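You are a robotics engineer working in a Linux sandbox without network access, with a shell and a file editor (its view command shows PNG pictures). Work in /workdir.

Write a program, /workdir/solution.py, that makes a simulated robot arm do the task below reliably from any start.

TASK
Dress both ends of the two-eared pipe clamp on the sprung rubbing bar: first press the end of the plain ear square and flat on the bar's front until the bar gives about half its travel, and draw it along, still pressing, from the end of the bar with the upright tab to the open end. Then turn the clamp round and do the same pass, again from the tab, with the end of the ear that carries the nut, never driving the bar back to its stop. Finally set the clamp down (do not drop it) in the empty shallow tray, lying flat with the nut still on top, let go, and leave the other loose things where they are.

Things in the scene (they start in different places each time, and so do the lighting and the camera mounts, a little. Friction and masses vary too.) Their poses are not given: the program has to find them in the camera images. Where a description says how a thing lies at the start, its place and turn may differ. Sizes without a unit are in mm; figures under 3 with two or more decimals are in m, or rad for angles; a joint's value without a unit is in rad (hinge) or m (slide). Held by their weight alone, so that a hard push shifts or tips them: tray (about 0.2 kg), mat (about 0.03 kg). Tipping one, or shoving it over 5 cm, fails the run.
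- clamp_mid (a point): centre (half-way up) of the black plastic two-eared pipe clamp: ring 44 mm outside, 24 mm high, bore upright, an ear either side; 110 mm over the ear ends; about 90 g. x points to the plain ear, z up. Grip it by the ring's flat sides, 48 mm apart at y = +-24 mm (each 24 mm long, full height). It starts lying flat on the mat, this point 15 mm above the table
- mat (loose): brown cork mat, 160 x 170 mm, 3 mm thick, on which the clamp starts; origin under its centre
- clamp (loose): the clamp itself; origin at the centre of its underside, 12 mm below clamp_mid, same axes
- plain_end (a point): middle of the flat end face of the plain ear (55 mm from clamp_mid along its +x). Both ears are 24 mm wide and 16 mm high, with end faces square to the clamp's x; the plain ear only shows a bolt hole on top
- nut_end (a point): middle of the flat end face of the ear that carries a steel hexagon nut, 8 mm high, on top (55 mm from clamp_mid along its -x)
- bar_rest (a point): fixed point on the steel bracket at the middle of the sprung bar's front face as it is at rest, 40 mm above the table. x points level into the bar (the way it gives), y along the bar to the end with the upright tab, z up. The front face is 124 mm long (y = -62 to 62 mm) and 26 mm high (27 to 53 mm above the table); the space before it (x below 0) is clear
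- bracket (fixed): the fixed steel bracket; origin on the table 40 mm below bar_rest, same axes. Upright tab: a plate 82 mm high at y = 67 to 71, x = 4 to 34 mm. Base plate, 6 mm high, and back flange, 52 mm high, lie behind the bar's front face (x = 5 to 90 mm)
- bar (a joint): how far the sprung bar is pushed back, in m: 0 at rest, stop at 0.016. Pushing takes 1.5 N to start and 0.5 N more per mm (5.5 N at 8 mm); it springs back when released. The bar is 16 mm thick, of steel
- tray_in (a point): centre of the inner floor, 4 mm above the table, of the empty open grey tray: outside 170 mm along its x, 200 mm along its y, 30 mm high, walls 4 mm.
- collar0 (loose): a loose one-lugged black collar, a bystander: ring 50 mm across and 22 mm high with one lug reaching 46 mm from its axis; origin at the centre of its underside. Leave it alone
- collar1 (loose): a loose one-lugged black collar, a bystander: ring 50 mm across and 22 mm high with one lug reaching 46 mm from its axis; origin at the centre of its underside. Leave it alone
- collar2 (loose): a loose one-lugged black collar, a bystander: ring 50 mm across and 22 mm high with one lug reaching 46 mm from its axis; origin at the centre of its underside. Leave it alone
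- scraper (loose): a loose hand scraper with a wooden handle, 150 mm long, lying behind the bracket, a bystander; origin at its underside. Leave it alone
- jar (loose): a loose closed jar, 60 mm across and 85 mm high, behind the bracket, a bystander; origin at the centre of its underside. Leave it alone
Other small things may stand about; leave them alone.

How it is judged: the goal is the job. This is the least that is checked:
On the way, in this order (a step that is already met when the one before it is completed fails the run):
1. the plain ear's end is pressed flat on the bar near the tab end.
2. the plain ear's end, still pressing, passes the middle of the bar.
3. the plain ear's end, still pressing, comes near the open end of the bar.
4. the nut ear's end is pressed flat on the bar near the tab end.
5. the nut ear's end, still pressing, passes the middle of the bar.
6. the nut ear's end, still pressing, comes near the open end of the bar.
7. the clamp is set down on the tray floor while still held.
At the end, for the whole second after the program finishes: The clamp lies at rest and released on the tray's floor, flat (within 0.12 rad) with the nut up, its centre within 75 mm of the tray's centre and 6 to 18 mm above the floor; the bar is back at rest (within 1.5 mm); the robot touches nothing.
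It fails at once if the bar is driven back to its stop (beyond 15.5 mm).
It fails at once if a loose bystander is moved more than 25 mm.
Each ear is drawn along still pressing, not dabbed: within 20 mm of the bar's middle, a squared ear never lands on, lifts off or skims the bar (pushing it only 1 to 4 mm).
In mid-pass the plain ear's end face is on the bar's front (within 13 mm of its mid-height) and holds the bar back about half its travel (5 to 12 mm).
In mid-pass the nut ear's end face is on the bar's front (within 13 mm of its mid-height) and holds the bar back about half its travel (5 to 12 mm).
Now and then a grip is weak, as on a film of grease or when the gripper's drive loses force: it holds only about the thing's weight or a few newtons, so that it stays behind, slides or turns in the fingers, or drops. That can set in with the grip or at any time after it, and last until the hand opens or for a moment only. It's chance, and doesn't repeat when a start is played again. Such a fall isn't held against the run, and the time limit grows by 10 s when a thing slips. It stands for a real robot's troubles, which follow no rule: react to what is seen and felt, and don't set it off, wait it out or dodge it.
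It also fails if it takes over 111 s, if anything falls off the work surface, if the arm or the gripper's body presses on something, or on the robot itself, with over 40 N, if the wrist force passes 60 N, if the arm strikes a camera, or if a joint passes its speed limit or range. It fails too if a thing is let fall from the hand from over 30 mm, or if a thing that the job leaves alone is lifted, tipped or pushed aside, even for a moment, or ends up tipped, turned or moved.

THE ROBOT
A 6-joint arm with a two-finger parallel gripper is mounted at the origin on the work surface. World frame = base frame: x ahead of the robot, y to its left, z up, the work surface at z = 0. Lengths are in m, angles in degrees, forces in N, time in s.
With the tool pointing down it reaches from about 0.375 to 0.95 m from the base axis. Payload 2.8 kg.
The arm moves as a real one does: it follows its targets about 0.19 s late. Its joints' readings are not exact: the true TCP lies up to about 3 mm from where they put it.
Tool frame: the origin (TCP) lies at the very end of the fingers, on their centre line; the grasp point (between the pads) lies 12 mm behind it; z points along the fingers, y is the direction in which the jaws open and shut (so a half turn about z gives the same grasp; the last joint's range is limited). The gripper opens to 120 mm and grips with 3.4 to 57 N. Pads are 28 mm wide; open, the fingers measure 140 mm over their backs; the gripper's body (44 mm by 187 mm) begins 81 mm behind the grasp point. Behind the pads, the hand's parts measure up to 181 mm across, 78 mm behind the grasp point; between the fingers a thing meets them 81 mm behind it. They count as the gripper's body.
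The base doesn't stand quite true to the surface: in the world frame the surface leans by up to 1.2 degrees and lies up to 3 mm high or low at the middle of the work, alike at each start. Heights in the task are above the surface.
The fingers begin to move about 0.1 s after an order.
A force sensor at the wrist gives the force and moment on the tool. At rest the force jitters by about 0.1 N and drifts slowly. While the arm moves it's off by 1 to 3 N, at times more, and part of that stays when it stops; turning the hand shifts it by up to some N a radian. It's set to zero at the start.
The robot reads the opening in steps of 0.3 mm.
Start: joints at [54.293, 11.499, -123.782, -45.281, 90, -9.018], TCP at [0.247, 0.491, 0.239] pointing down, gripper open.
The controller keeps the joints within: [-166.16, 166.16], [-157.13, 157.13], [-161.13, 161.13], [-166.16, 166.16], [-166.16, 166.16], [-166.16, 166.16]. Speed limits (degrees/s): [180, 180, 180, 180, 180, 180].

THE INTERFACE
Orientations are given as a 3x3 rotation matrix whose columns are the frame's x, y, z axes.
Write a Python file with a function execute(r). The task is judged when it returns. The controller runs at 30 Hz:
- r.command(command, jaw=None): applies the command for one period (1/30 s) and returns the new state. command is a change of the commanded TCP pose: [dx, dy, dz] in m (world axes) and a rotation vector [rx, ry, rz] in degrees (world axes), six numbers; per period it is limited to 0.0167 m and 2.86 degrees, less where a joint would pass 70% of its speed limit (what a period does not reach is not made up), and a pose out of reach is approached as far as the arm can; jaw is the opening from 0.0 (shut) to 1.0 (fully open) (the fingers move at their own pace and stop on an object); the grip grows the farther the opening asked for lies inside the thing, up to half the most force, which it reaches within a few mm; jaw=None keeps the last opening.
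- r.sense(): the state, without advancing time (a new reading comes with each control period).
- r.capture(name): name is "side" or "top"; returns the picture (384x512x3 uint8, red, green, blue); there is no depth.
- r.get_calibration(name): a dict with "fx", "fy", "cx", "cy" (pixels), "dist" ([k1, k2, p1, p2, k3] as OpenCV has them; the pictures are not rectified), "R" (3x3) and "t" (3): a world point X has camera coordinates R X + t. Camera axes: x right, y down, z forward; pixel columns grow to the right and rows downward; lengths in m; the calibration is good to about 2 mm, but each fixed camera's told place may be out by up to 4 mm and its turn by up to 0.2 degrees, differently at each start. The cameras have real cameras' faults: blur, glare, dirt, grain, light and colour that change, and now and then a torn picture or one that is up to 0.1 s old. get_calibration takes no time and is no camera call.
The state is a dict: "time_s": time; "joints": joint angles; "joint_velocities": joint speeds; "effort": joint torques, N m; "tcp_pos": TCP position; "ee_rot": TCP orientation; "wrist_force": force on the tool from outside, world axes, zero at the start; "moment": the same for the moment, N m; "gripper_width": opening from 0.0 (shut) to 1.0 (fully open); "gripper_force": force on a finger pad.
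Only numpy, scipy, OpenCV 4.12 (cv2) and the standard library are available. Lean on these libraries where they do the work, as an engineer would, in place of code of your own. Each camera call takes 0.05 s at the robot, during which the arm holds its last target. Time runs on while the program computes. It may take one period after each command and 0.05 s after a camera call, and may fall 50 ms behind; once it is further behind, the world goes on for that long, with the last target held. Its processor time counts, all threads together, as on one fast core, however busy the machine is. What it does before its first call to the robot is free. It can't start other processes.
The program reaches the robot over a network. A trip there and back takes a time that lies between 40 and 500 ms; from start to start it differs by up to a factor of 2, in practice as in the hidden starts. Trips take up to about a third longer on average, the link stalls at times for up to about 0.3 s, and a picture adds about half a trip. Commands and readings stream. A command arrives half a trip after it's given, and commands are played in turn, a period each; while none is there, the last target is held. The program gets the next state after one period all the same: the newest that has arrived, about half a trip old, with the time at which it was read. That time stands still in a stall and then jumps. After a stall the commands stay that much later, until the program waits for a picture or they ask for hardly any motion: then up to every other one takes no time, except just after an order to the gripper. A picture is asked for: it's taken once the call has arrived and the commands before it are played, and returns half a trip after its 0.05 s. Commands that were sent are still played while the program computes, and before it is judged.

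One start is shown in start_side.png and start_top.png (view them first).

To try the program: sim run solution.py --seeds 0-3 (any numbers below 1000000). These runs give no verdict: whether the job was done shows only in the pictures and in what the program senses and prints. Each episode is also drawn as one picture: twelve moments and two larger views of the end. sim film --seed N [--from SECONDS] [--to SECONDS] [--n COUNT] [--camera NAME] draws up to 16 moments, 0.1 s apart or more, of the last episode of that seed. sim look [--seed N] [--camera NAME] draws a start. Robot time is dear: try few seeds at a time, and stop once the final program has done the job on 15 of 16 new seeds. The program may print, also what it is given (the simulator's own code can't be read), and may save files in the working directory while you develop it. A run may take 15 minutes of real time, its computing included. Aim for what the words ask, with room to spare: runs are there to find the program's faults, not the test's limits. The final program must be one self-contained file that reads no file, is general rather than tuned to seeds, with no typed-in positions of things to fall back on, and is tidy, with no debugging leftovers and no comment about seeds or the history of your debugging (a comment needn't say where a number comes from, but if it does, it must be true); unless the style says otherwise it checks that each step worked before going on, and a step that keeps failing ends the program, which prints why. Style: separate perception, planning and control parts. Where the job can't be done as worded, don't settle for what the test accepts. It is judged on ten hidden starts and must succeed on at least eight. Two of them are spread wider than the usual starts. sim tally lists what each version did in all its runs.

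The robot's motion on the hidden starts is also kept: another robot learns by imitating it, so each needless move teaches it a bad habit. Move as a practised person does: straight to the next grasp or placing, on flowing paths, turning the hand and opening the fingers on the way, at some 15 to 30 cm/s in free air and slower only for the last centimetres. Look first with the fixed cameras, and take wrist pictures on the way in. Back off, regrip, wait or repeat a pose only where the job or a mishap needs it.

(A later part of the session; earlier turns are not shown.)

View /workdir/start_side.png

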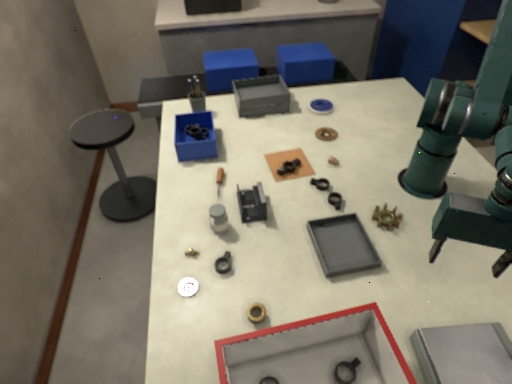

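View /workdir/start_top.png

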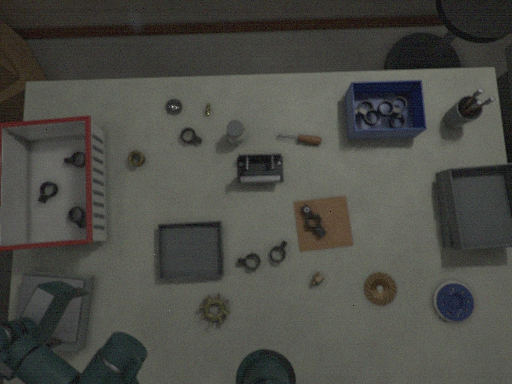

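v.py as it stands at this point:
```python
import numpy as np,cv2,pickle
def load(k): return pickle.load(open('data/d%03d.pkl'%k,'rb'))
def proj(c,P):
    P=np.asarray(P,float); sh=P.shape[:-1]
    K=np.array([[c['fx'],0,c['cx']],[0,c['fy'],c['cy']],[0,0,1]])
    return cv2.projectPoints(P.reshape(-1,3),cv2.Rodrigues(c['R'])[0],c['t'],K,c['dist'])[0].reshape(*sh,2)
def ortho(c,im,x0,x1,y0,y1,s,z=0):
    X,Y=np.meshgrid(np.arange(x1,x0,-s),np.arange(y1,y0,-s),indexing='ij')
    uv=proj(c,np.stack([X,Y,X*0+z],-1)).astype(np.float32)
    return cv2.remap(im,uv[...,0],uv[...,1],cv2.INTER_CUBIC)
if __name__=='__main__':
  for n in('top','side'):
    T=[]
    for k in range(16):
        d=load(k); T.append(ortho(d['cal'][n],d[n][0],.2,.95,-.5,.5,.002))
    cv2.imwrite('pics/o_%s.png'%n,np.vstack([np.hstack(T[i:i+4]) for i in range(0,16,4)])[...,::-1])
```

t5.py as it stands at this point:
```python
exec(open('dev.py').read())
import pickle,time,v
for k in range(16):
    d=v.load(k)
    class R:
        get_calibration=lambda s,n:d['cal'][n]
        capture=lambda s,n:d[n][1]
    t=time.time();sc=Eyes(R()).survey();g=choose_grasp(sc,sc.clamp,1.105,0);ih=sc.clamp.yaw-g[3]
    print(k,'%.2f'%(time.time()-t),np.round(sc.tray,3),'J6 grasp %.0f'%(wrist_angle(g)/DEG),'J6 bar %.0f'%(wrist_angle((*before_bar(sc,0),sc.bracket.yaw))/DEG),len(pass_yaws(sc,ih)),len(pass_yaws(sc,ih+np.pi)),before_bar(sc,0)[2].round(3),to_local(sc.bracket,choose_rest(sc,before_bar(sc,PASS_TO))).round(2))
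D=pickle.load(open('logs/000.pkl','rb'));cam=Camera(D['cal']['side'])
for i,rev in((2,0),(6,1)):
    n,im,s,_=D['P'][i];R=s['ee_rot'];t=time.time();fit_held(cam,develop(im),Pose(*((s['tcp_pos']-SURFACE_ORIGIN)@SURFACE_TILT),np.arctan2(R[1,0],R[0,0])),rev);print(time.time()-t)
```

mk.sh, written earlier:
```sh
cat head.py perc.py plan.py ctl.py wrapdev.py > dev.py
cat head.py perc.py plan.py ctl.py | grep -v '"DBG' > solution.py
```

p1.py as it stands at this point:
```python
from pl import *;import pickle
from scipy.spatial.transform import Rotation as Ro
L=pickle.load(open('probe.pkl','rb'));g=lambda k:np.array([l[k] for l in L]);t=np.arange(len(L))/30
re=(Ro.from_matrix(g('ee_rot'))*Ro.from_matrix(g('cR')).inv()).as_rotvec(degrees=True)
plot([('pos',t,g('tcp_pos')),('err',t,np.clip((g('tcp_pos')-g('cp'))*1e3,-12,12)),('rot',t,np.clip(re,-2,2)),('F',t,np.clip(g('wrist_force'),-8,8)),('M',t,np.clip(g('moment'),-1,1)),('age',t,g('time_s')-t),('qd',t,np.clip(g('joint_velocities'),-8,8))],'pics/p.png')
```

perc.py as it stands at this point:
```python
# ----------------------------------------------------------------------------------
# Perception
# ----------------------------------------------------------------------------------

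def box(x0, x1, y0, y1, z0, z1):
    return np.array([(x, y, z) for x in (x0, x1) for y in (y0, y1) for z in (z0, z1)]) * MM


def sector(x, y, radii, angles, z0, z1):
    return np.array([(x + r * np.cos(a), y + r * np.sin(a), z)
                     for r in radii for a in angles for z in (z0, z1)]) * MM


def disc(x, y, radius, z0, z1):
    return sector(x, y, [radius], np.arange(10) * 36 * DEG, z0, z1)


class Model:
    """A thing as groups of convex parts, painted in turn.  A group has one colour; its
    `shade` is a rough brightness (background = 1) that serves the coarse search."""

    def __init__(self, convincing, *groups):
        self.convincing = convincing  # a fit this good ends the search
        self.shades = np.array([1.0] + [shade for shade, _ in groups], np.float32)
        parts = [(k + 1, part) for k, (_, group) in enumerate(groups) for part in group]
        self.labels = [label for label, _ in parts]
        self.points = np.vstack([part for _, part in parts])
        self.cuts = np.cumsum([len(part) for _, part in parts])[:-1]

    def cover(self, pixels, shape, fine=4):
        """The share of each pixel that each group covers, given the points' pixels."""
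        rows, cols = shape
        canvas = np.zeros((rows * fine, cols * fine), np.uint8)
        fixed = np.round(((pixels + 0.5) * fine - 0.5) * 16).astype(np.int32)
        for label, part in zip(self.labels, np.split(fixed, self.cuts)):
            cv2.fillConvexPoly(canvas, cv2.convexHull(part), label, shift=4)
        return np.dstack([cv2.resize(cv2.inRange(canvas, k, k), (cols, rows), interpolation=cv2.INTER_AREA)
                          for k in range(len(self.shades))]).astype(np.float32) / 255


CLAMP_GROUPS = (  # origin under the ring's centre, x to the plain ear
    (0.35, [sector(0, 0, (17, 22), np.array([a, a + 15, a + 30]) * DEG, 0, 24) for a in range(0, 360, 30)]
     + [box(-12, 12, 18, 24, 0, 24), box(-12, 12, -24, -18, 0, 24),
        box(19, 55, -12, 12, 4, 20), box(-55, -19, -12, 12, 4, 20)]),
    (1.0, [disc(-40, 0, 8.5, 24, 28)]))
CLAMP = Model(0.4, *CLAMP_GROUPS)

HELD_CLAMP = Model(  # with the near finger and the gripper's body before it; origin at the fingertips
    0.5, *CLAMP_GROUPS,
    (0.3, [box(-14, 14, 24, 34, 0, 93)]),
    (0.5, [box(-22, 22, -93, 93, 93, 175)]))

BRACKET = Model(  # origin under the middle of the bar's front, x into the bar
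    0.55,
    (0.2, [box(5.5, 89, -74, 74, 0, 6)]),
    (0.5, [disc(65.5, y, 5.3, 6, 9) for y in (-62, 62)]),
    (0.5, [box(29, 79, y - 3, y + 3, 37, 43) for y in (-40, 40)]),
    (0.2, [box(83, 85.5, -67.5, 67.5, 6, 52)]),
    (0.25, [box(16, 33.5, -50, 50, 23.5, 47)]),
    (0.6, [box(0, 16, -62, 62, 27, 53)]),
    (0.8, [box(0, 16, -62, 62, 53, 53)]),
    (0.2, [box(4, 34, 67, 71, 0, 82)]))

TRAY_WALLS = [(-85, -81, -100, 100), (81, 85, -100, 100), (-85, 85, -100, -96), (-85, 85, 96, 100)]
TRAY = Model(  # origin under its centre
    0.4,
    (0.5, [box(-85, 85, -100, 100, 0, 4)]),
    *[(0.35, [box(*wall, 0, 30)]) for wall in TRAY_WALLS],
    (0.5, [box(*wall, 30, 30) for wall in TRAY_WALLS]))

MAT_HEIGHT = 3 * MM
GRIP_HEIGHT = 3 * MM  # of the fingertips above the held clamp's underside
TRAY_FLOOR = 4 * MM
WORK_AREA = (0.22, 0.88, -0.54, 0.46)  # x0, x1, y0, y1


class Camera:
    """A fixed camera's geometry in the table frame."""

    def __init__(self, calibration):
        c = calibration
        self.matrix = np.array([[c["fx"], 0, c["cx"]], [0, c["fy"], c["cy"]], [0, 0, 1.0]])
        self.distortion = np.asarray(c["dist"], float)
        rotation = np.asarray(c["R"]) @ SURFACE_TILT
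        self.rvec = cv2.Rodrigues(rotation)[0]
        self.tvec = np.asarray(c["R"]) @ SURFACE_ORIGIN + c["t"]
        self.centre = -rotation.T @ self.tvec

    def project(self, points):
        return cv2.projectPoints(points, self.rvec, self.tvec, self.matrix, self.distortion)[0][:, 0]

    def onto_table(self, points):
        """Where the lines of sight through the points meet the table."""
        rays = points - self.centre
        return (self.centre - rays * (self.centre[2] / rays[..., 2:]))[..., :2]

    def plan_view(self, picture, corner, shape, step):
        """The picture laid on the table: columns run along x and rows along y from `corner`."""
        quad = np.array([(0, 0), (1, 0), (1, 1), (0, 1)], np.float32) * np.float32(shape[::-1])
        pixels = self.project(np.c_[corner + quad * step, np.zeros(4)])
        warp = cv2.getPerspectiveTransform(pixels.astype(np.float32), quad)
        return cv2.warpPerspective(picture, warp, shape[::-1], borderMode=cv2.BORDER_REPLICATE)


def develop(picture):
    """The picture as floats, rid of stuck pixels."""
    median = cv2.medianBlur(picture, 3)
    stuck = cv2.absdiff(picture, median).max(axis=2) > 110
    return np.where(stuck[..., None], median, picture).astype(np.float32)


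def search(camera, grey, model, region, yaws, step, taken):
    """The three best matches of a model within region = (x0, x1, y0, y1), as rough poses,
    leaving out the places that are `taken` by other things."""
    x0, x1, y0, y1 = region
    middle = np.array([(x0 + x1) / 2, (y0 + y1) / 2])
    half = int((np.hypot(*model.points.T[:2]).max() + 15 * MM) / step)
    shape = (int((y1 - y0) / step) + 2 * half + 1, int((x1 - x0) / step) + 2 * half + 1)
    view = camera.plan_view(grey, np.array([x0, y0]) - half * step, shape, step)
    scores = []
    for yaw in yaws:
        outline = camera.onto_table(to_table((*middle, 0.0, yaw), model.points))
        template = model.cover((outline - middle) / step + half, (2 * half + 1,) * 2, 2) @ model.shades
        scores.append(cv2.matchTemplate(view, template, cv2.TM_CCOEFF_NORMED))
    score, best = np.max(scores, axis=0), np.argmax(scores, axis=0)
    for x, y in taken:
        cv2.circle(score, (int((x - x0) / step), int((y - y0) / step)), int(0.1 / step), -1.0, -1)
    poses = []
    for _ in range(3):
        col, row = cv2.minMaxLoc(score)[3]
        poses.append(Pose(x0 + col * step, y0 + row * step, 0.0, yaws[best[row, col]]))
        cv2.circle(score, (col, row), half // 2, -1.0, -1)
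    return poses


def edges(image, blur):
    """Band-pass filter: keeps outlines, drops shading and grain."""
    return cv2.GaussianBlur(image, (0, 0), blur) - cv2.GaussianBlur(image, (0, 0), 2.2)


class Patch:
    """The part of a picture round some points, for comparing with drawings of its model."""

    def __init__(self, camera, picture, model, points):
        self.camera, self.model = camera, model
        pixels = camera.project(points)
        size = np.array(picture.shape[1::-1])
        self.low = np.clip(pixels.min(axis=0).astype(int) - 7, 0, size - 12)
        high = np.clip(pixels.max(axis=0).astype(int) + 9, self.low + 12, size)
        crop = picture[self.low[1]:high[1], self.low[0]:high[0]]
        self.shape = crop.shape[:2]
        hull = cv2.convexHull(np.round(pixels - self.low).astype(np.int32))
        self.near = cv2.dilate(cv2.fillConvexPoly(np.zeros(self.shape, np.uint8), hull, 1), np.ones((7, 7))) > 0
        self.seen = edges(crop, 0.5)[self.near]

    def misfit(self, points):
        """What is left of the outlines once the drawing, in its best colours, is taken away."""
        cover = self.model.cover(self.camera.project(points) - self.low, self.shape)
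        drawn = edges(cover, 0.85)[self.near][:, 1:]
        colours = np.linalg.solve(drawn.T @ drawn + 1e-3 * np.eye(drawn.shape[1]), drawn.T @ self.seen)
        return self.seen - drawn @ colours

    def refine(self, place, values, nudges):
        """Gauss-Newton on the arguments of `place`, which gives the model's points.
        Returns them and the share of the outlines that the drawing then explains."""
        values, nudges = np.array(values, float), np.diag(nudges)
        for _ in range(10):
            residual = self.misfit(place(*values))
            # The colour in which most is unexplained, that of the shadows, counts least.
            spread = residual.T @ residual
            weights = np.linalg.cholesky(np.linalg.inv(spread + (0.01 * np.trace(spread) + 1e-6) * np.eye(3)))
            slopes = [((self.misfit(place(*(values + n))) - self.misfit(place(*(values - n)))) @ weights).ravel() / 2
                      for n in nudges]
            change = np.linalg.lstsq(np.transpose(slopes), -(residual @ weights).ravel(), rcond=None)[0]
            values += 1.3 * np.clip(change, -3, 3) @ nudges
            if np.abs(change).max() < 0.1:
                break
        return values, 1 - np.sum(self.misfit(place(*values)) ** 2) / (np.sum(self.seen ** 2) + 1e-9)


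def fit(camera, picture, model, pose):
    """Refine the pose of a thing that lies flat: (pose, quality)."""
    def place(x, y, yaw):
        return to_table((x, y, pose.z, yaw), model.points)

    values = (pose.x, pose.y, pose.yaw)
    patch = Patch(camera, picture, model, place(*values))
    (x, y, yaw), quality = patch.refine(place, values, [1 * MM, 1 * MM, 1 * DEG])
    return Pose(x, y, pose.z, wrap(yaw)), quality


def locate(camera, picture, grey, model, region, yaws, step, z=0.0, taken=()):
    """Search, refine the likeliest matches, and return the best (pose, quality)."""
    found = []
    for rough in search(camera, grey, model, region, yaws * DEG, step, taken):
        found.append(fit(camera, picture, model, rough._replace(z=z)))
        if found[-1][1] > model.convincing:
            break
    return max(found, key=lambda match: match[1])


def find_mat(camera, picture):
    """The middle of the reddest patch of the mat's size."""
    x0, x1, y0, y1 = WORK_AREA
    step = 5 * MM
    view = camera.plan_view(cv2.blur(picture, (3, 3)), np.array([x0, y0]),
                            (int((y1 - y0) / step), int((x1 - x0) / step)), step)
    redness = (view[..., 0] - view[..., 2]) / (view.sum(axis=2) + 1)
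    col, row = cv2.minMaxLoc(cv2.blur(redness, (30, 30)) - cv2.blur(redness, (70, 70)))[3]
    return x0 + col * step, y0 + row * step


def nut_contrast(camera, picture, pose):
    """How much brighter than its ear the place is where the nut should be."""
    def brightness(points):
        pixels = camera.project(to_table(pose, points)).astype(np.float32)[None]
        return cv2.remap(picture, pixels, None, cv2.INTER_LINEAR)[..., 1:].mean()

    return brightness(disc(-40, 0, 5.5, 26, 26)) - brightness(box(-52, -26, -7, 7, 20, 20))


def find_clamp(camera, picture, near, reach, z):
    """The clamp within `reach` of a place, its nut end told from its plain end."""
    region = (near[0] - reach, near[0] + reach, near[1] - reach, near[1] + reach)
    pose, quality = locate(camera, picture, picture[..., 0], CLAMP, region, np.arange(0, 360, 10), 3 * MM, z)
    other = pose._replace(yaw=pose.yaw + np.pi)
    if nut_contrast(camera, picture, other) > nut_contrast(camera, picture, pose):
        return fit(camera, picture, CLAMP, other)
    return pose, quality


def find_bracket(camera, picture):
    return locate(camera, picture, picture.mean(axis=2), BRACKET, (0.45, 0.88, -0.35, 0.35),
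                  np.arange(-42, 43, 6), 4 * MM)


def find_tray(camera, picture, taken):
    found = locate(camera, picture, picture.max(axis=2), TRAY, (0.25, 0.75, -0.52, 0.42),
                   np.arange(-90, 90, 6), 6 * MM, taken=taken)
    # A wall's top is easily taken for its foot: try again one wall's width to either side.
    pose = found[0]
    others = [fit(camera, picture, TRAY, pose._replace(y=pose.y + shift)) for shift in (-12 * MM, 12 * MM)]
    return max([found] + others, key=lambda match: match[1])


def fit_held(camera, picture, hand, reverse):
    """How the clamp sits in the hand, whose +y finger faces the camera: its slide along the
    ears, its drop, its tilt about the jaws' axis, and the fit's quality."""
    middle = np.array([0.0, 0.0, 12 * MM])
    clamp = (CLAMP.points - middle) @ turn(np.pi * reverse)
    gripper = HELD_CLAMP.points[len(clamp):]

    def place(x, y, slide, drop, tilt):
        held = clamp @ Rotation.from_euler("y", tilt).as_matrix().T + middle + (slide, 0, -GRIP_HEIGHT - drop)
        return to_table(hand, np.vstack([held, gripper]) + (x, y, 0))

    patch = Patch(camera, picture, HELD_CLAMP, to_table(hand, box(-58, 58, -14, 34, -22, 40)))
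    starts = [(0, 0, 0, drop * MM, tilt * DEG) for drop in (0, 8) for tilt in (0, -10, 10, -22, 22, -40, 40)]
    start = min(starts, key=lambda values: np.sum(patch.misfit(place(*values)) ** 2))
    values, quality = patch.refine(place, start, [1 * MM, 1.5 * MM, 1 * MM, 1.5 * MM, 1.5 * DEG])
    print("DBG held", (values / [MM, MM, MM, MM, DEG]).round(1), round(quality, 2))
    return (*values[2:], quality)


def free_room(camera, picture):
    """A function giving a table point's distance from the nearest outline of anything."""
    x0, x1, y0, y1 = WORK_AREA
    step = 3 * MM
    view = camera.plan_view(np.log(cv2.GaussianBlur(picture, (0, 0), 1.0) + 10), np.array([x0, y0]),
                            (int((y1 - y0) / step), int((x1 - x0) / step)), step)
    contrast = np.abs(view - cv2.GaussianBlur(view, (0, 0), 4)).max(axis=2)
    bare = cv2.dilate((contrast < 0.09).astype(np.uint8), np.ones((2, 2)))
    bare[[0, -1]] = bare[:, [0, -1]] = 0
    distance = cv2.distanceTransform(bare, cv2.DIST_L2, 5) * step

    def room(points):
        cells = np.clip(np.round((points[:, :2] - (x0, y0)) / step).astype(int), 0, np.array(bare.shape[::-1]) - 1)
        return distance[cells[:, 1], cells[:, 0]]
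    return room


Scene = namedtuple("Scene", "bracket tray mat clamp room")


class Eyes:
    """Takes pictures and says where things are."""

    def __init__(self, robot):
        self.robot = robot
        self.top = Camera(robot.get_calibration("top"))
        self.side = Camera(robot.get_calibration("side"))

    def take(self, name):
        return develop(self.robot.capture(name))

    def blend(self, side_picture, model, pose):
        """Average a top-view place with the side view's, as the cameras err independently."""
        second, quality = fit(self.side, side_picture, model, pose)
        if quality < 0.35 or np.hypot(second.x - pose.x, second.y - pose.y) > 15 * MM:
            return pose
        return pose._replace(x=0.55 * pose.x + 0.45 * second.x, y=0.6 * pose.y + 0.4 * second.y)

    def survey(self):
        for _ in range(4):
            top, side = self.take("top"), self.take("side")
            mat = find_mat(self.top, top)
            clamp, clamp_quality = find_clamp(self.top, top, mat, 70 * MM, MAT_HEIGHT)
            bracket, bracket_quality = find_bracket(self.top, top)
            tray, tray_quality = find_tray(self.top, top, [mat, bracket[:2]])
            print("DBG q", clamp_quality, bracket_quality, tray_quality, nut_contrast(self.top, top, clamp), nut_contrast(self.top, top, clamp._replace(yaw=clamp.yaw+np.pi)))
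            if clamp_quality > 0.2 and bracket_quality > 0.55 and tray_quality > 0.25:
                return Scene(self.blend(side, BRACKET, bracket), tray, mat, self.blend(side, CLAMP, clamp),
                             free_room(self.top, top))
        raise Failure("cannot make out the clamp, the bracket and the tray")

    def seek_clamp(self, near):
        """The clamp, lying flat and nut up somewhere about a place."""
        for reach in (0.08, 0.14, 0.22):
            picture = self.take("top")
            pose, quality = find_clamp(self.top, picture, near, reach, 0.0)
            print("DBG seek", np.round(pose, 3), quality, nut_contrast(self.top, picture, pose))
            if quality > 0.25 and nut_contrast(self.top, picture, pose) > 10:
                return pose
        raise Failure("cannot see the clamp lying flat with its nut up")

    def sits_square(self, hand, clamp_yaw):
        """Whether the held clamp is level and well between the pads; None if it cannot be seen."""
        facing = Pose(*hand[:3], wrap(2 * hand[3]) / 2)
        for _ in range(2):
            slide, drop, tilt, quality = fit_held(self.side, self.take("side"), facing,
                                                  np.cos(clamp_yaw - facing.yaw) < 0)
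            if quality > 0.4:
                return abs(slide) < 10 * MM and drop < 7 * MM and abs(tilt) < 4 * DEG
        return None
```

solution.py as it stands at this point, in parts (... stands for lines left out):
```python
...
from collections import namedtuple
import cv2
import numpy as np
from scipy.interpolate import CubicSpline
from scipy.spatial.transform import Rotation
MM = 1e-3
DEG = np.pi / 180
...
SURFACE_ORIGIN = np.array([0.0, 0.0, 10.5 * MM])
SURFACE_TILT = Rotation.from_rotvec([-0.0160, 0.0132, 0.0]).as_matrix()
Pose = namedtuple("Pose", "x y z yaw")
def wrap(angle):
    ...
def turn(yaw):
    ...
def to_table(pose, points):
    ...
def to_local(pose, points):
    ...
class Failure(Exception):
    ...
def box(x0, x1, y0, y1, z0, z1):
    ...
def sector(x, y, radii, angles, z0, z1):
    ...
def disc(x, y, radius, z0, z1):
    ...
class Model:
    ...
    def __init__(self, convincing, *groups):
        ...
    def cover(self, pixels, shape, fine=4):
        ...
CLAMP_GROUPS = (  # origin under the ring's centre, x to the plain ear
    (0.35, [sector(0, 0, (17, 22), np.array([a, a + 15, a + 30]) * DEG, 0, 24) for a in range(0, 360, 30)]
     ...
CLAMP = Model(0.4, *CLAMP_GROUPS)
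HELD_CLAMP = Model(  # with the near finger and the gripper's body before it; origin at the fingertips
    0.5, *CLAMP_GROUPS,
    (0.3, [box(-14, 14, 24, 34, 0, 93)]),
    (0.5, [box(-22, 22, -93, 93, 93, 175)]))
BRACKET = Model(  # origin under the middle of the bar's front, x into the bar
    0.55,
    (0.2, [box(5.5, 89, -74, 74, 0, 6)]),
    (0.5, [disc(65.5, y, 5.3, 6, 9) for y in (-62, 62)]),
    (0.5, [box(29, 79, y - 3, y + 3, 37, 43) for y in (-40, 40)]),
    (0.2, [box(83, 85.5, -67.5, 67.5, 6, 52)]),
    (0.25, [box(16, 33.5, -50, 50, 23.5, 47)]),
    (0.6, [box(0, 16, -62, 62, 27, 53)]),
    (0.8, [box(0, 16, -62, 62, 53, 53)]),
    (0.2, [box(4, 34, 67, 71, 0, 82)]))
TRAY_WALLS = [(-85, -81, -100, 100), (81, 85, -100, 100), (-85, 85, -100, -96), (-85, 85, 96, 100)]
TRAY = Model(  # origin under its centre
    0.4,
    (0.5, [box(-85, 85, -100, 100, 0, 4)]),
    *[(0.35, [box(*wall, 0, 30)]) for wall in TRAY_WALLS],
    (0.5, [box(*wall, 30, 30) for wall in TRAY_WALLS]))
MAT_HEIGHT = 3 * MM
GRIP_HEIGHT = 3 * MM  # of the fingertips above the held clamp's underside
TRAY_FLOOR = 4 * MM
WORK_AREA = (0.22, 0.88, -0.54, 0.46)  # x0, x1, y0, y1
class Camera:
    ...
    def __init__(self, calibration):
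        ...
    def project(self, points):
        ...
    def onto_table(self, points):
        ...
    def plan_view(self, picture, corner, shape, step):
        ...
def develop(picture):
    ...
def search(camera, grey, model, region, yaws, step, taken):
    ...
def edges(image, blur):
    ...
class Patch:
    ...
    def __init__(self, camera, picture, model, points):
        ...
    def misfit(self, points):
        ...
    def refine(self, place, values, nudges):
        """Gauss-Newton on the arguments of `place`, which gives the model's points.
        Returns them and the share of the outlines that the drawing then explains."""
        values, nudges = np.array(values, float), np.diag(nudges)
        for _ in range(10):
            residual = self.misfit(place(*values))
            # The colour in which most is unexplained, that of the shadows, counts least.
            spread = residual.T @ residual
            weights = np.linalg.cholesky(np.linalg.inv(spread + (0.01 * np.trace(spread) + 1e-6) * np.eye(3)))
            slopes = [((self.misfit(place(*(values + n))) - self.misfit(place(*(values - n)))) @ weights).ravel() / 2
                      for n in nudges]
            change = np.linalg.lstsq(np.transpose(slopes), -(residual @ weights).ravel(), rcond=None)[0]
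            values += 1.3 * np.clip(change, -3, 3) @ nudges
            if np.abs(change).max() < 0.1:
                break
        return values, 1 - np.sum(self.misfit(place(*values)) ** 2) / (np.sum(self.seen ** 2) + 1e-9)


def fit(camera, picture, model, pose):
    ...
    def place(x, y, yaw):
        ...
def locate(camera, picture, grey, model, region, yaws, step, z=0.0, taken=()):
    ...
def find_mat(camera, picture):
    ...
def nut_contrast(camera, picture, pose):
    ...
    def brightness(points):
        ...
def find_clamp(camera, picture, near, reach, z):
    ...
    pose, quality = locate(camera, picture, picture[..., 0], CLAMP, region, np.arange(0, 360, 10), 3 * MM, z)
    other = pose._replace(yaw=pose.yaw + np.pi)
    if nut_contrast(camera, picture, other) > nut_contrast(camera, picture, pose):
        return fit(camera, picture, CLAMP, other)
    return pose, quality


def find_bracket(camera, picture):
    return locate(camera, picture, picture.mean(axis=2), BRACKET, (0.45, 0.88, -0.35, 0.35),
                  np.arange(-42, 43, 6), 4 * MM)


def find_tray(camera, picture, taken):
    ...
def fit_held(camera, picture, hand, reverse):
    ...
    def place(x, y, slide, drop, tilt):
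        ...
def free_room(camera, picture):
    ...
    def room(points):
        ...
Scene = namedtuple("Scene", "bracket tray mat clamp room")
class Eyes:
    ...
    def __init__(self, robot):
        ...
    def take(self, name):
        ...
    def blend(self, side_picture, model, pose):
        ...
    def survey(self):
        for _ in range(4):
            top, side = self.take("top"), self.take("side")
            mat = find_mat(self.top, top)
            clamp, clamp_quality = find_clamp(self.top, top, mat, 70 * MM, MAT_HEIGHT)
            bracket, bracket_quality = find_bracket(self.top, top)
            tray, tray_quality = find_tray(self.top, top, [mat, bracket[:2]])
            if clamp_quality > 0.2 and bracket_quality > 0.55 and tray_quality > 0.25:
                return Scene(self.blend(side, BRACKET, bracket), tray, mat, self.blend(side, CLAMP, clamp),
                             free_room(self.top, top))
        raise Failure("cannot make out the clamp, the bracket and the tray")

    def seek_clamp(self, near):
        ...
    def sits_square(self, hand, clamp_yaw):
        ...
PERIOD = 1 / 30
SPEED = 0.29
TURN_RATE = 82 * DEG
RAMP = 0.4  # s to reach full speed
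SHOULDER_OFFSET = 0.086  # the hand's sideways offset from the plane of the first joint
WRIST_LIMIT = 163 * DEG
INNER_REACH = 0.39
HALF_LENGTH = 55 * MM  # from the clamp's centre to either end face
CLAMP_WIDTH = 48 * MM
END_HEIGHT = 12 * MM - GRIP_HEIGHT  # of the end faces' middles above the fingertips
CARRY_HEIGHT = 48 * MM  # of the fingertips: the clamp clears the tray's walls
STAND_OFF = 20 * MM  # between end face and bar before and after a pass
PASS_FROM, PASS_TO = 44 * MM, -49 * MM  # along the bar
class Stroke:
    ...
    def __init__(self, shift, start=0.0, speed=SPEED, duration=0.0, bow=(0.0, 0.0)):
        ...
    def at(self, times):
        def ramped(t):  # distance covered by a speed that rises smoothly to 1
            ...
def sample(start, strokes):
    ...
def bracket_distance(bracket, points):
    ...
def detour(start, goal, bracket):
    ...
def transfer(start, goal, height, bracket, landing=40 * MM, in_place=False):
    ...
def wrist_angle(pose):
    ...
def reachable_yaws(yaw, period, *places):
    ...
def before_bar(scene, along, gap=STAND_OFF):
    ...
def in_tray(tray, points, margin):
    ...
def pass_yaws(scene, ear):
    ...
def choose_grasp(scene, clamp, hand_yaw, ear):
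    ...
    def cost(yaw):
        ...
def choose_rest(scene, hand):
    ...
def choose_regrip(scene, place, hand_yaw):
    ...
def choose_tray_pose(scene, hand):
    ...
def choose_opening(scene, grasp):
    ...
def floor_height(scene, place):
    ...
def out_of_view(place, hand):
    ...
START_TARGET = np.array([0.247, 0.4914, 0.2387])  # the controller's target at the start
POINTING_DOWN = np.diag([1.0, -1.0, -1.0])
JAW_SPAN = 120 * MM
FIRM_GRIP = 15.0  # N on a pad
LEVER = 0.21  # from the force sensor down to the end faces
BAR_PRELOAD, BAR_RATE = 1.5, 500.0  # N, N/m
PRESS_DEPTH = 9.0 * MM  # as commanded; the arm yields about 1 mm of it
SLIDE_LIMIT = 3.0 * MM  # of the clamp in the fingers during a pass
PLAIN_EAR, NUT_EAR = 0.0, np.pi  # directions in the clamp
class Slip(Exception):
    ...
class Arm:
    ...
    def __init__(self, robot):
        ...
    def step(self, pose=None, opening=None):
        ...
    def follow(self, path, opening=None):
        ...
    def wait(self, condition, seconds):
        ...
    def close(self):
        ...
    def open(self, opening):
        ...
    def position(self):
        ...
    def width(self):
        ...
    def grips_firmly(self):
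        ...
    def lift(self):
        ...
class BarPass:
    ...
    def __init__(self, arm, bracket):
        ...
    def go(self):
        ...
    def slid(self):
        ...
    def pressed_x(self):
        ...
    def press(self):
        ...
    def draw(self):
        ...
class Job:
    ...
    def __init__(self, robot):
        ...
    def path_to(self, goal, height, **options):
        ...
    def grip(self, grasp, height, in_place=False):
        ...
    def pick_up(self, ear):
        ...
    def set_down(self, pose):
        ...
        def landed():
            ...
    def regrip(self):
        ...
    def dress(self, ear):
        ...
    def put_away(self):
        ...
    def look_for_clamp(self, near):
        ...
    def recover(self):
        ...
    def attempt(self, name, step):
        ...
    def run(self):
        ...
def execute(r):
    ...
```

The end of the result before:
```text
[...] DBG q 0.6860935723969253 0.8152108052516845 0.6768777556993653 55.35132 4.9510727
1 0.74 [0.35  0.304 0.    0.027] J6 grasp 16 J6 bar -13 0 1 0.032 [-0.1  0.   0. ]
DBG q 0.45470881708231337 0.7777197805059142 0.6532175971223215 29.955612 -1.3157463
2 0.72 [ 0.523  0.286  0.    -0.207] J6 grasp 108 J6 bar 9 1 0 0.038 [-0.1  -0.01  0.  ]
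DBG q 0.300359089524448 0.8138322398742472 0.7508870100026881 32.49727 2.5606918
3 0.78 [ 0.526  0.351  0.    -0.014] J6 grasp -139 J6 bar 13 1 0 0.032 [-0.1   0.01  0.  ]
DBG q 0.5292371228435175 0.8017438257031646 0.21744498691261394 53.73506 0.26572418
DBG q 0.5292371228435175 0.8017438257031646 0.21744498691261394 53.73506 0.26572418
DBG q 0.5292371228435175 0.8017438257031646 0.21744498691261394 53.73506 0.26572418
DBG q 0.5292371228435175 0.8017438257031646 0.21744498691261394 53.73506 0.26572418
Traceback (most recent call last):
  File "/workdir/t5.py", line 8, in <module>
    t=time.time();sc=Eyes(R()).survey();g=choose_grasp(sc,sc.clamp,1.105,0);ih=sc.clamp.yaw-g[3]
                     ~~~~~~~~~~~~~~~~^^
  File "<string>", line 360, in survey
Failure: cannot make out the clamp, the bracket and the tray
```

```bash
cd /workdir; cat > t6.py <<'E'
src=open('solution.py').read()
import v,numpy as np,cv2
T=[]
G=[{},{}];exec(src,G[0]);exec(src.replace('0.01 * np.trace','100 * np.trace'),G[1])
for k in range(16):
    d=v.load(k);s='%2d'%k;im=None
    for g,col in zip(G,((0,255,0),(255,0,0))):
        cam=g['Camera'](d['cal']['top']);P=g['develop'](d['top'][1]);b,qb=g['find_bracket'](cam,P);t,q=g['find_tray'](cam,P,[g['find_mat'](cam,P),b[:2]])
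        s+=' | %.1f %.1f %.2f q%.2f  tray %.0f %.0f %.1f q%.2f'%(b.x*1e3,b.y*1e3,b.yaw*57.3,qb,t.x*1e3,t.y*1e3,t.yaw*57.3,q)
        px=cam.project(g['to_table'](t,g['TRAY'].points))
        if im is None: low=px.mean(0).astype(int)-50;im=cv2.resize(d['top'][1][low[1]:low[1]+100,low[0]:low[0]+100],None,fx=4,fy=4,interpolation=cv2.INTER_CUBIC)
        for part in np.split(((px-low+.5)*4-.5).astype(np.int32),g['TRAY'].cuts)[5:]: cv2.polylines(im,[cv2.convexHull(part)],True,col,1)
    T.append(im);print(s)
cv2.imwrite('pics/p.png',np.vstack([np.hstack(T[i:i+4]) for i in range(0,16,4)])[...,::-1])
E
python3 t6.py
```

View /workdir/pics/p.png

```text
 0 | 632.9 -67.3 -10.85 q0.80  tray 520 279 -17.2 q0.52 | 632.9 -67.3 -10.82 q0.80  tray 520 279 -17.1 q0.52
 1 | 678.5 78.9 10.66 q0.82  tray 350 304 1.6 q0.68 | 678.4 78.9 10.67 q0.81  tray 351 304 1.7 q0.68
 2 | 628.6 67.9 -9.05 q0.78  tray 523 286 -11.9 q0.65 | 628.6 67.9 -9.05 q0.78  tray 523 286 -11.9 q0.65
 3 | 583.0 103.1 -9.84 q0.81  tray 526 351 -0.8 q0.75 | 583.0 103.3 -9.96 q0.81  tray 526 351 -0.7 q0.75
 4 | 649.0 25.2 2.06 q0.80  tray 369 314 0.3 q0.22 | 648.8 25.1 2.15 q0.80  tray 365 321 -0.3 q0.21
 5 | 587.9 -52.8 -4.83 q0.85  tray 371 -305 -9.3 q0.69 | 587.9 -52.8 -4.82 q0.85  tray 371 -305 -9.3 q0.69
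 6 | 604.8 -7.2 -2.79 q0.77  tray 435 -224 11.9 q0.54 | 604.8 -7.2 -2.79 q0.77  tray 435 -224 11.8 q0.54
 7 | 573.3 37.7 6.34 q0.86  tray 543 -398 -8.2 q0.43 | 573.2 37.7 6.35 q0.86  tray 542 -402 -8.5 q0.59
 8 | 703.9 72.4 -6.01 q0.76  tray 505 245 -7.5 q0.71 | 703.7 72.4 -6.00 q0.76  tray 505 245 -7.6 q0.70
 9 | 712.3 -93.1 6.54 q0.78  tray 384 -338 -15.1 q0.26 | 712.2 -93.0 6.52 q0.78  tray 384 -338 -15.1 q0.26
10 | 581.9 -57.8 -8.08 q0.83  tray 562 338 -5.2 q0.47 | 581.8 -57.8 -8.06 q0.83  tray 565 337 -5.1 q0.49
11 | 629.9 -71.4 -10.83 q0.84  tray 596 -305 0.4 q0.70 | 629.9 -71.4 -10.84 q0.84  tray 596 -305 0.4 q0.70
12 | 706.8 -41.6 -7.39 q0.78  tray 378 343 1.2 q0.58 | 706.8 -41.6 -7.43 q0.79  tray 378 343 1.0 q0.59
13 | 677.8 26.2 -5.22 q0.82  tray 460 216 10.7 q0.54 | 677.8 26.2 -5.15 q0.82  tray 460 216 10.7 q0.54
14 | 693.5 -90.9 8.49 q0.84  tray 533 -187 -14.9 q0.61 | 693.5 -90.9 8.53 q0.84  tray 533 -187 -14.9 q0.61
15 | 567.9 -37.6 -10.23 q0.85  tray 430 -269 12.1 q0.53 | 567.8 -37.5 -10.26 q0.85  tray 431 -270 12.1 q0.53
```

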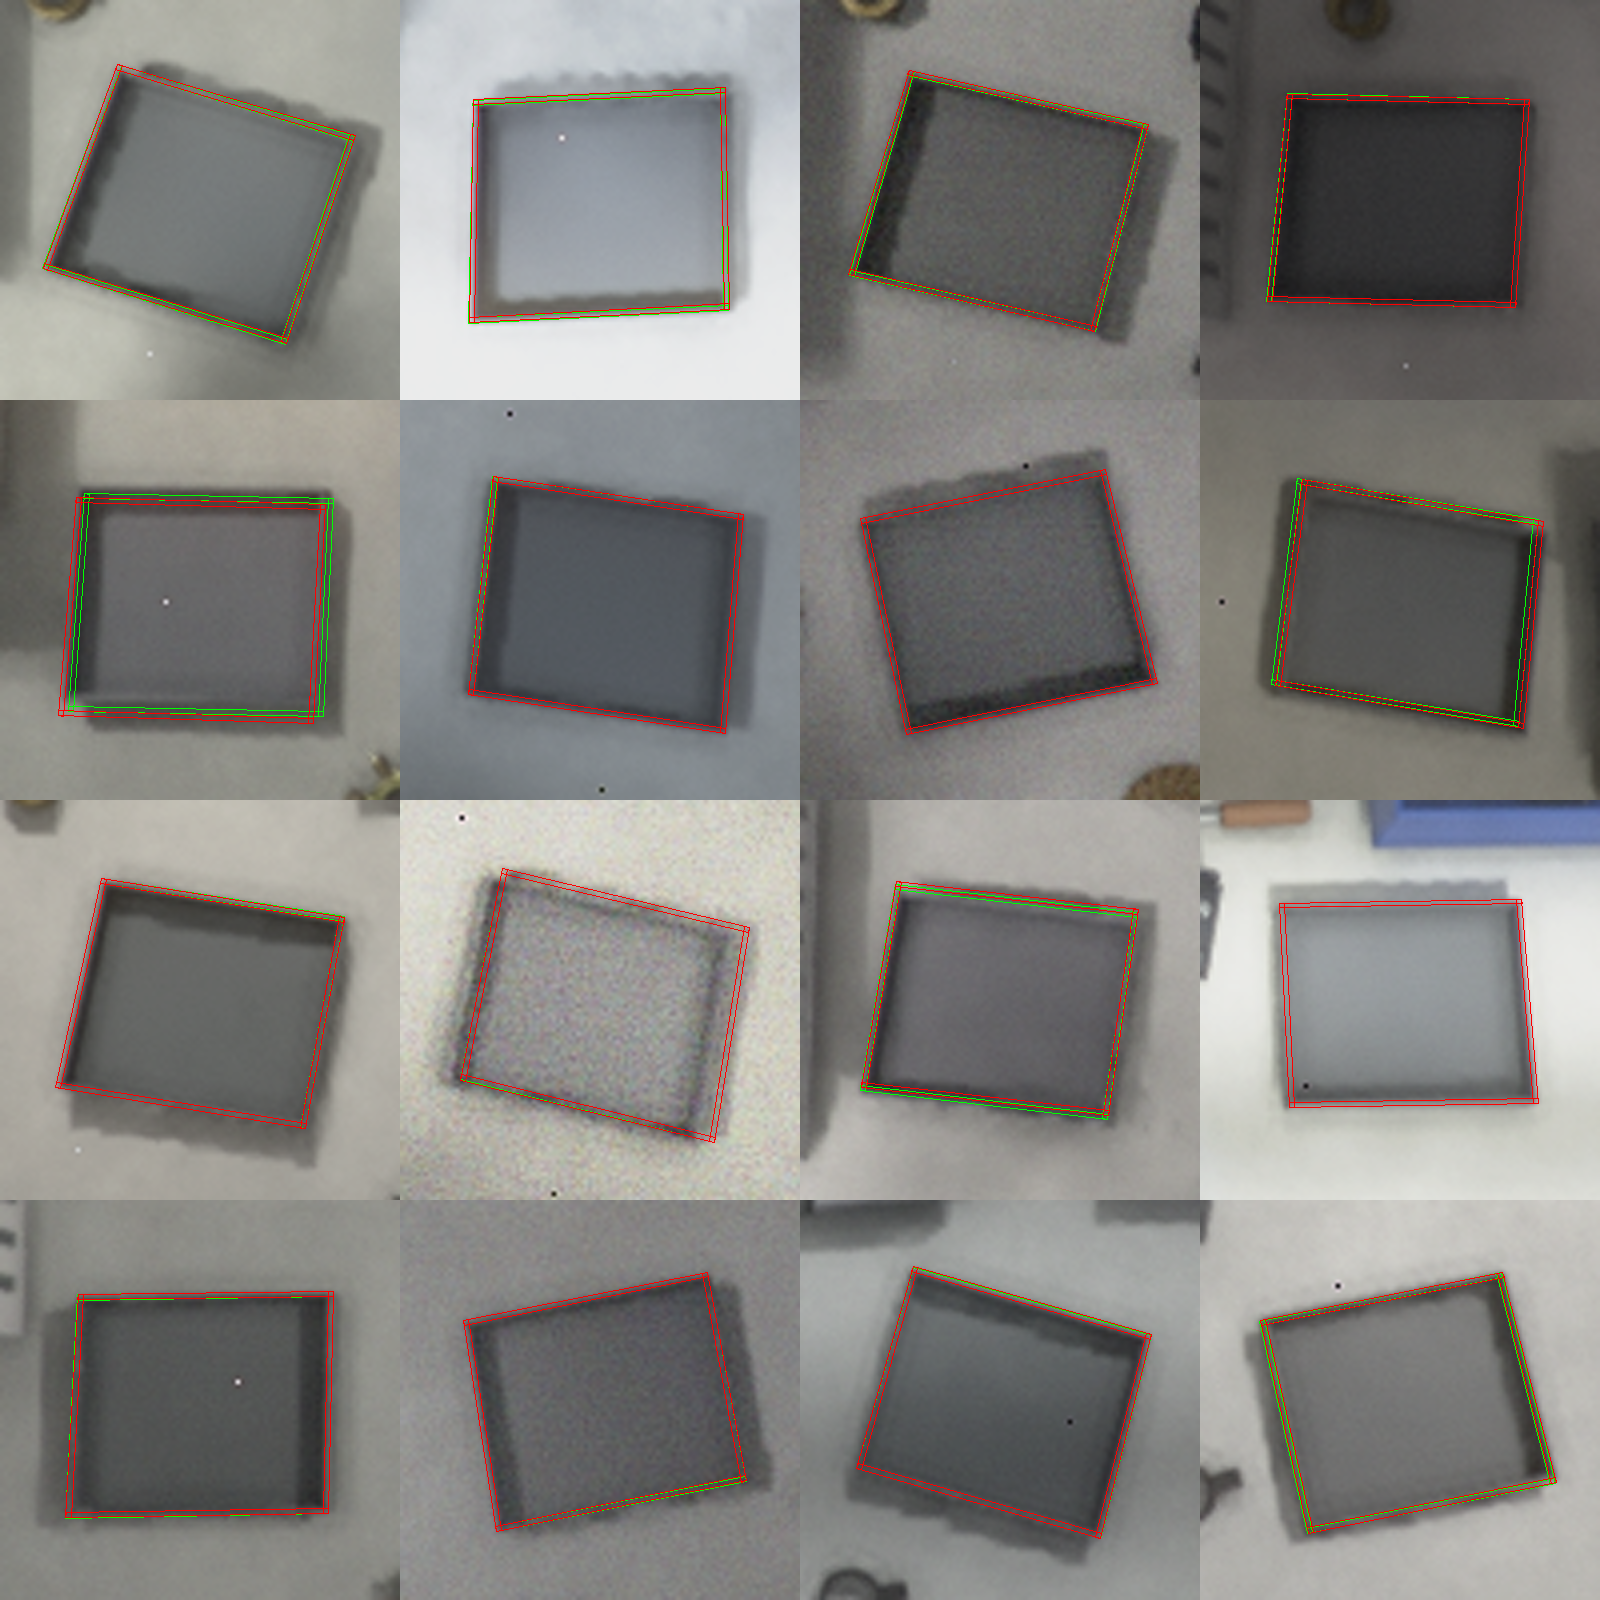

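```bash
cd /workdir; python3 - <<'E'
s=open('perc.py').read()
a=s.index('def find_tray');b=s.index('def fit_held')
s=s[:a]+'''def find_tray(camera, picture, taken):
    pose, _ = locate(camera, picture, picture.max(axis=2), TRAY, (0.25, 0.75, -0.52, 0.42),
                     np.arange(-90, 90, 6), 6 * MM, taken=taken)
    # A wall's rim is easily taken for its foot or its shadow: scan along both axes.
    patch = Patch(camera, picture, TRAY, to_table(pose, box(-105, 105, -120, 120, 0, 30)))
    for axis in np.eye(3)[:2]:
        shifted = [Pose(*to_table(pose, shift * MM * axis), pose.yaw) for shift in range(-24, 25, 3)]
        pose = min(shifted, key=lambda p: np.sum(patch.misfit(to_table(p, TRAY.points)) ** 2))
    return fit(camera, picture, TRAY, pose)


'''+s[b:]
s=s.replace("tray_quality > 0.25","tray_quality > 0.2").replace("clamp_quality > 0.2 ","clamp_quality > 0.15 ").replace("bracket_quality > 0.55","bracket_quality > 0.5").replace("under its centre\n    0.4,","under its centre\n    0.25,")
open('perc.py','w').write(s)
E
sh mk.sh; python3 t5.py
```

```text
DBG q 0.6010633263648958 0.801196882625032 0.5241982615579177 67.04349 1.8401871
0 0.68 [ 0.52   0.279  0.    -0.299] J6 grasp -17 J6 bar -3 1 0 0.032 [-0.1  0.   0. ]
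DBG q 0.6860935723969253 0.8152108052516845 0.6607681348025534 55.35132 4.9510727
1 0.63 [0.35  0.304 0.    0.027] J6 grasp 16 J6 bar -13 0 1 0.032 [-0.1  0.   0. ]
DBG q 0.45470881708231337 0.7777197805059142 0.6418636873558623 29.955612 -1.3157463
2 0.75 [ 0.523  0.286  0.    -0.205] J6 grasp 108 J6 bar 9 1 0 0.038 [-0.1  -0.01  0.  ]
DBG q 0.300359089524448 0.8138322398742472 0.7510290497412689 32.49727 2.5606918
3 1.01 [ 0.526  0.351  0.    -0.014] J6 grasp -139 J6 bar 13 1 0 0.032 [-0.1   0.01  0.  ]
DBG q 0.5292371228435175 0.8017438257031646 0.4407002857900505 53.73506 0.26572418
4 1.08 [0.377 0.32  0.    0.006] J6 grasp -71 J6 bar -8 1 0 0.032 [-0.1   0.01  0.  ]
DBG q 0.6546642779279919 0.8537376226841015 0.6317651612590762 71.1998 -0.3841324
5 0.80 [ 0.371 -0.304  0.    -0.162] J6 grasp 87 J6 bar -10 1 0 0.032 [-0.1  0.   0. ]
DBG q 0.3924162440372829 0.7740765463067463 0.539536498155017 36.15696 -0.87731934
6 0.98 [ 0.435 -0.224  0.     0.207] J6 grasp -62 J6 bar -7 1 0 0.032 [-0.1   0.01  0.  ]
DBG q 0.40363121223054177 0.8560944298920963 0.45357513362727464 37.531006 1.0286865
7 0.84 [ 0.543 -0.4    0.    -0.147] J6 grasp -113 J6 bar -13 1 0 0.032 [-0.1  0.   0. ]
DBG q 0.5815419219165459 0.7604494826312767 0.7086056043570477 49.506424 -0.18476486
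8 0.95 [ 0.505  0.245  0.    -0.132] J6 grasp -52 J6 bar 6 1 0 0.038 [-0.11 -0.03  0.  ]
DBG q 0.4124101328866322 0.7834258608975802 0.26415985244431617 113.102875 9.452393
9 0.74 [ 0.384 -0.338  0.    -0.26 ] J6 grasp 78 J6 bar -23 1 1 0.032 [-0.1  0.   0. ]
DBG q 0.712850433947847 0.830389768579848 0.4785775876175339 51.45034 -0.69387054
10 0.62 [ 0.564  0.337  0.    -0.09 ] J6 grasp 77 J6 bar -7 1 0 0.032 [-0.1   0.04  0.  ]
DBG q 0.32246052310504747 0.8446811057188137 0.6997152202784538 53.95146 3.3842773
11 0.81 [ 0.596 -0.305  0.     0.007] J6 grasp -72 J6 bar -4 1 0 0.032 [-0.1  0.   0. ]
DBG q 0.3731212445156331 0.7846647068975401 0.5698165527095291 77.03345 -1.7550507
12 1.00 [0.377 0.355 0.    0.027] J6 grasp 102 J6 bar -3 1 0 0.032 [-0.1  0.   0. ]
DBG q 0.42657651679270914 0.817264672622356 0.5292398168267604 39.72036 -1.934742
13 0.99 [0.46  0.216 0.    0.187] J6 grasp 152 J6 bar 0 1 0 0.038 [-0.1  0.   0. ]
DBG q 0.40445635625804144 0.8357823055239471 0.643344071151976 35.435593 0.3383789
14 1.00 [ 0.533 -0.187  0.    -0.26 ] J6 grasp 88 J6 bar -26 1 1 0.038 [-0.1   0.09  0.  ]
DBG q 0.48863102088270394 0.8514825378427358 0.5202438115649981 61.879005 2.9571762
15 0.83 [ 0.43  -0.269  0.     0.211] J6 grasp 48 J6 bar -3 1 0 0.032 [-0.1  -0.04  0.  ]
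DBG held [-1.3 -3.9  0.7  6.   0.5] 0.63
0.2669837474822998
DBG held [-1.6 -6.1 -3.2 10.5 -0.5] 0.62
0.24526357650756836
```

```bash
cd /workdir; python3 - <<'E'
s=open('perc.py').read()
s=s.replace("drop < 7 * MM","drop < 16 * MM")
s=s.replace('''            print("DBG q"''','''            tray, tray_quality = max((tray, tray_quality), fit(self.side, side, TRAY, tray), key=lambda match: match[1])
            print("DBG q"''')
open('perc.py','w').write(s)
E
sh mk.sh; sim run dev.py --seeds 1-3; sim run dev.py --seeds 14; sim run dev.py --seeds 9
```

```text
seed 1: ran (42.2 s, 0.61 s of it while the program computed)
  peaks (forces smoothed over 0.04 s; joint_speed as a share of its limit): {'wrist_N': 27.66, 'joint_speed': 0.55}
  printed:
    DBG q 0.6816714182992076 0.8139973471664564 0.7374787198789545 40.180374 3.9197502
    DBG scene [[0.68, 0.077, 0.0, 0.185], [0.354, 0.298, 0.0, 0.024], [0.451, -0.405, 0.003, 1.981]]
    DBG grip 5.5 width 47.8 force 30.7 lag 0.2
    DBG down 8.4 dz 0.2 force 2.6
    DBG grip 12.2 width 47.8 force 31.1 lag 0.7
    DBG held [ -1.2  -4.1  -3.1 -25.3  46.9] 0.42
    dressing the plain ear: the clamp does not sit square and firm in the fingers (at 14.6 s)
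    DBG down 16.1 dz 4.7 force 18.8
    DBG seek [0.565 0.103 0.    0.177] 0.5930864991272993 40.28215
    DBG grip 21.7 width 47.8 force 30.5 lag 0.2
    DBG held [-1.6 -4.6 -2.1  0.3 12.9] 0.4
    dressing the plain ear: the clamp does not sit square and firm in the fingers (at 23.2 s)
    DBG down 24.9 dz 0.1 force 3.3
    DBG seek [0.574 0.105 0.    0.173] 0.6298023354286395 38.781906
    DBG grip 30.5 width 47.8 force 28.5 lag 0.2
    DBG held [-1.6 -4.6 -2.   2.5  8.4] 0.41
    dressing the plain ear: the clamp does not sit square and firm in the fingers (at 32.0 s)
    DBG down 33.6 dz 0.1 force 2.8
    DBG seek [0.574 0.105 0.    0.179] 0.6357808033658183 37.593307
    DBG grip 39.2 width 47.8 force 28.5 lag 0.2
    DBG held [-1.9 -5.3 -3.1  1.3 11.5] 0.41
    dressing the plain ear: the clamp does not sit square and firm in the fingers (at 40.8 s)
    Stopped: dressing the plain ear keeps failing
    log 2
seed 2: ran (30.41 s, 0.57 s of it while the program computed)
  peaks (forces smoothed over 0.04 s; joint_speed as a share of its limit): {'wrist_N': 6.63, 'joint_speed': 0.46}
  printed:
    DBG q 0.43635516624653525 0.7764075327496299 0.8895117856905184 32.038918 2.2587166
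    DBG scene [[0.63, 0.069, 0.0, -0.158], [0.524, 0.292, 0.0, -0.207], [0.552, -0.242, 0.003, -2.438]]
    DBG grip 5.1 width 47.8 force 28.5 lag 0.2
    DBG held [  4.8   0.3  -1.4  -2.3 -40.1] 0.38
    DBG held [4.8 3.3 8.6 4.2 1.7] 0.69
    DBG pass t 11.4 touch -12.3 give 7.4..9.3 dz -4.9..1.0 slide -0.2..0.6 yend -42.7
    DBG down 14.3 dz 0.3 force 3.1
    DBG grip 18.2 width 47.8 force 28.5 lag 0.4
    DBG held [ 3.8 -0.  -8.7  4.8 -1.4] 0.72
    DBG pass t 24.7 touch 4.3 give 7.8..9.6 dz -4.8..0.6 slide -0.1..0.6 yend -42.6
    DBG down 27.7 dz 0.2 force 3.9
    Both ears dressed; the clamp lies in the tray.
    log 1
seed 3: ran (60.43 s, 1.16 s of it while the program computed)
  peaks (forces smoothed over 0.04 s; joint_speed as a share of its limit): {'wrist_N': 6.69, 'joint_speed': 0.49}
  printed:
    DBG q 0.5064582833849987 0.7974725448296335 0.45095546860302393 52.302048 1.7516098
    DBG scene [[0.649, 0.025, 0.0, 0.036], [0.384, 0.321, 0.0, 0.016], [0.394, -0.271, 0.003, 0.462]]
    DBG grip 5.4 width 47.8 force 28.5 lag 0.2
    DBG held [-3.4 -6.9 -1.6  4.6  4.4] 0.41
    dressing the plain ear: the clamp does not sit square and firm in the fingers (at 8.4 s)
    DBG down 10.1 dz 0.3 force 3.4
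    DBG seek [0.548 0.06  0.    0.026] 0.5299175495655744 54.49563
    DBG grip 15.9 width 47.8 force 28.5 lag 0.2
    DBG held [-3.3 -5.1 -2.   4.2  4.3] 0.41
    dressing the plain ear: the clamp does not sit square and firm in the fingers (at 17.5 s)
    DBG down 19.2 dz 0.1 force 3.9
    DBG seek [0.548 0.06  0.    0.046] 0.5274071529168286 57.97988
    DBG grip 24.9 width 47.8 force 28.5 lag 0.1
    DBG held [-3.8 -6.  -1.6  4.9  4. ] 0.4
    DBG pass t 30.4 touch 0.4 give 8.1..9.6 dz -2.5..-1.0 slide -0.1..0.3 yend -42.4
    DBG down 33.6 dz 0.2 force 3.1
    DBG grip 37.6 width 47.8 force 28.5 lag 0.5
    DBG held [-3.3 -7.1 -2.3  3.1  3.4] 0.39
    DBG held [-2.2 -5.1 -1.7  3.6  3. ] 0.36
    dressing the nut ear: the clamp does not sit square and firm in the fingers (at 40.7 s)
    DBG down 42.5 dz 0.2 force 2.8
    DBG seek [ 0.546  0.06   0.    -3.102] 0.5058820251769259 49.62388
    DBG grip 48.1 width 47.8 force 28.5 lag 0.1
    DBG held [-3.2 -4.8 -1.1  4.4  2.5] 0.39
    DBG held [-2.  -5.2 -0.8  3.9  2.8] 0.37
    DBG pass t 54.2 touch 0.4 give 8.0..9.7 dz -2.6..-1.0 slide -0.2..0.2 yend -42.4
    DBG down 57.5 dz 0.0 force 3.3
    Both ears dressed; the clamp lies in the tray.
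    log 3
seed 1 drawn, picture: /workdir/pics/film_23_1.png
seed 2 drawn, picture: /workdir/pics/film_23_2.png
seed 3 drawn, picture: /workdir/pics/film_23_3.png
3 run
seed 14: ran (37.08 s, 0.97 s of it while the program computed)
  peaks (forces smoothed over 0.04 s; joint_speed as a share of its limit): {'wrist_N': 6.45, 'joint_speed': 0.5}
  printed:
    DBG q 0.39981966246739375 0.8373661958996274 0.7919305374869475 31.591087 0.68569183
    DBG scene [[0.696, -0.093, 0.0, 0.149], [0.537, -0.189, 0.0, -0.255], [0.585, 0.339, 0.003, -1.141]]
    DBG grip 4.2 width 47.8 force 30.3 lag 0.3
    DBG held [-0.9 -2.6 -0.3  1.3  3.7] 0.3
    DBG held [ 2.4 -4.  -1.3  2.2  3.4] 0.3
    dressing the plain ear: the clamp does not sit square and firm in the fingers (at 7.6 s)
    DBG down 9.4 dz 0.3 force 2.5
    DBG seek [ 0.583 -0.013  0.     0.14 ] 0.5712242178138736 39.150047
    DBG grip 15.2 width 47.8 force 31.0 lag 0.2
    DBG held [-1.2 -3.8 -0.8  3.   3.6] 0.28
    DBG held [ 1.9 -4.5 -1.   2.5  3. ] 0.31
    DBG pass t 21.4 touch -1.6 give -3.0..9.5 dz -1.0..0.5 slide -0.1..56.6 yend -42.5
    DBG held [  0.5 -11.4   3.3  33.2 -11.4] 0.21
    DBG held [ 1.6 -4.6 -5.6  2.1  1.5] 0.31
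    DBG pass t 30.1 touch 5.0 give 8.8..9.6 dz -0.9..0.1 slide -0.1..0.6 yend -42.4
    DBG down 34.0 dz 0.1 force 5.3
    Both ears dressed; the clamp lies in the tray.
    log 4
seed 14 drawn, picture: /workdir/pics/film_24_14.png
1 run
seed 9: ran (23.7 s, 0.52 s of it while the program computed)
  peaks (forces smoothed over 0.04 s; joint_speed as a share of its limit): {'wrist_N': 7.27, 'joint_speed': 0.5}
  printed:
    DBG q 0.4315945259825532 0.7847251783618349 0.8431131166816872 110.4019 5.348999
    DBG scene [[0.712, -0.09, 0.0, 0.113], [0.384, -0.316, 0.0, -0.262], [0.431, 0.339, 0.003, -0.858]]
    DBG grip 3.8 width 47.8 force 28.5 lag 0.1
    DBG held [ 5.2  8.2 -3.6  1.6  2.1] 0.53
    DBG pass t 10.5 touch -3.7 give -3.0..9.5 dz -0.9..0.6 slide -0.0..58.7 yend -42.2
    DBG held [ 4.2  0.8 -2.6  1.9  0.6] 0.51
    DBG pass t 17.8 touch -3.1 give 8.6..9.0 dz -1.2..0.1 slide 0.1..0.8 yend -42.1
    DBG down 20.8 dz -0.0 force 4.0
    Both ears dressed; the clamp lies in the tray.
    log 5
seed 9 drawn, picture: /workdir/pics/film_25_9.png
1 run
```

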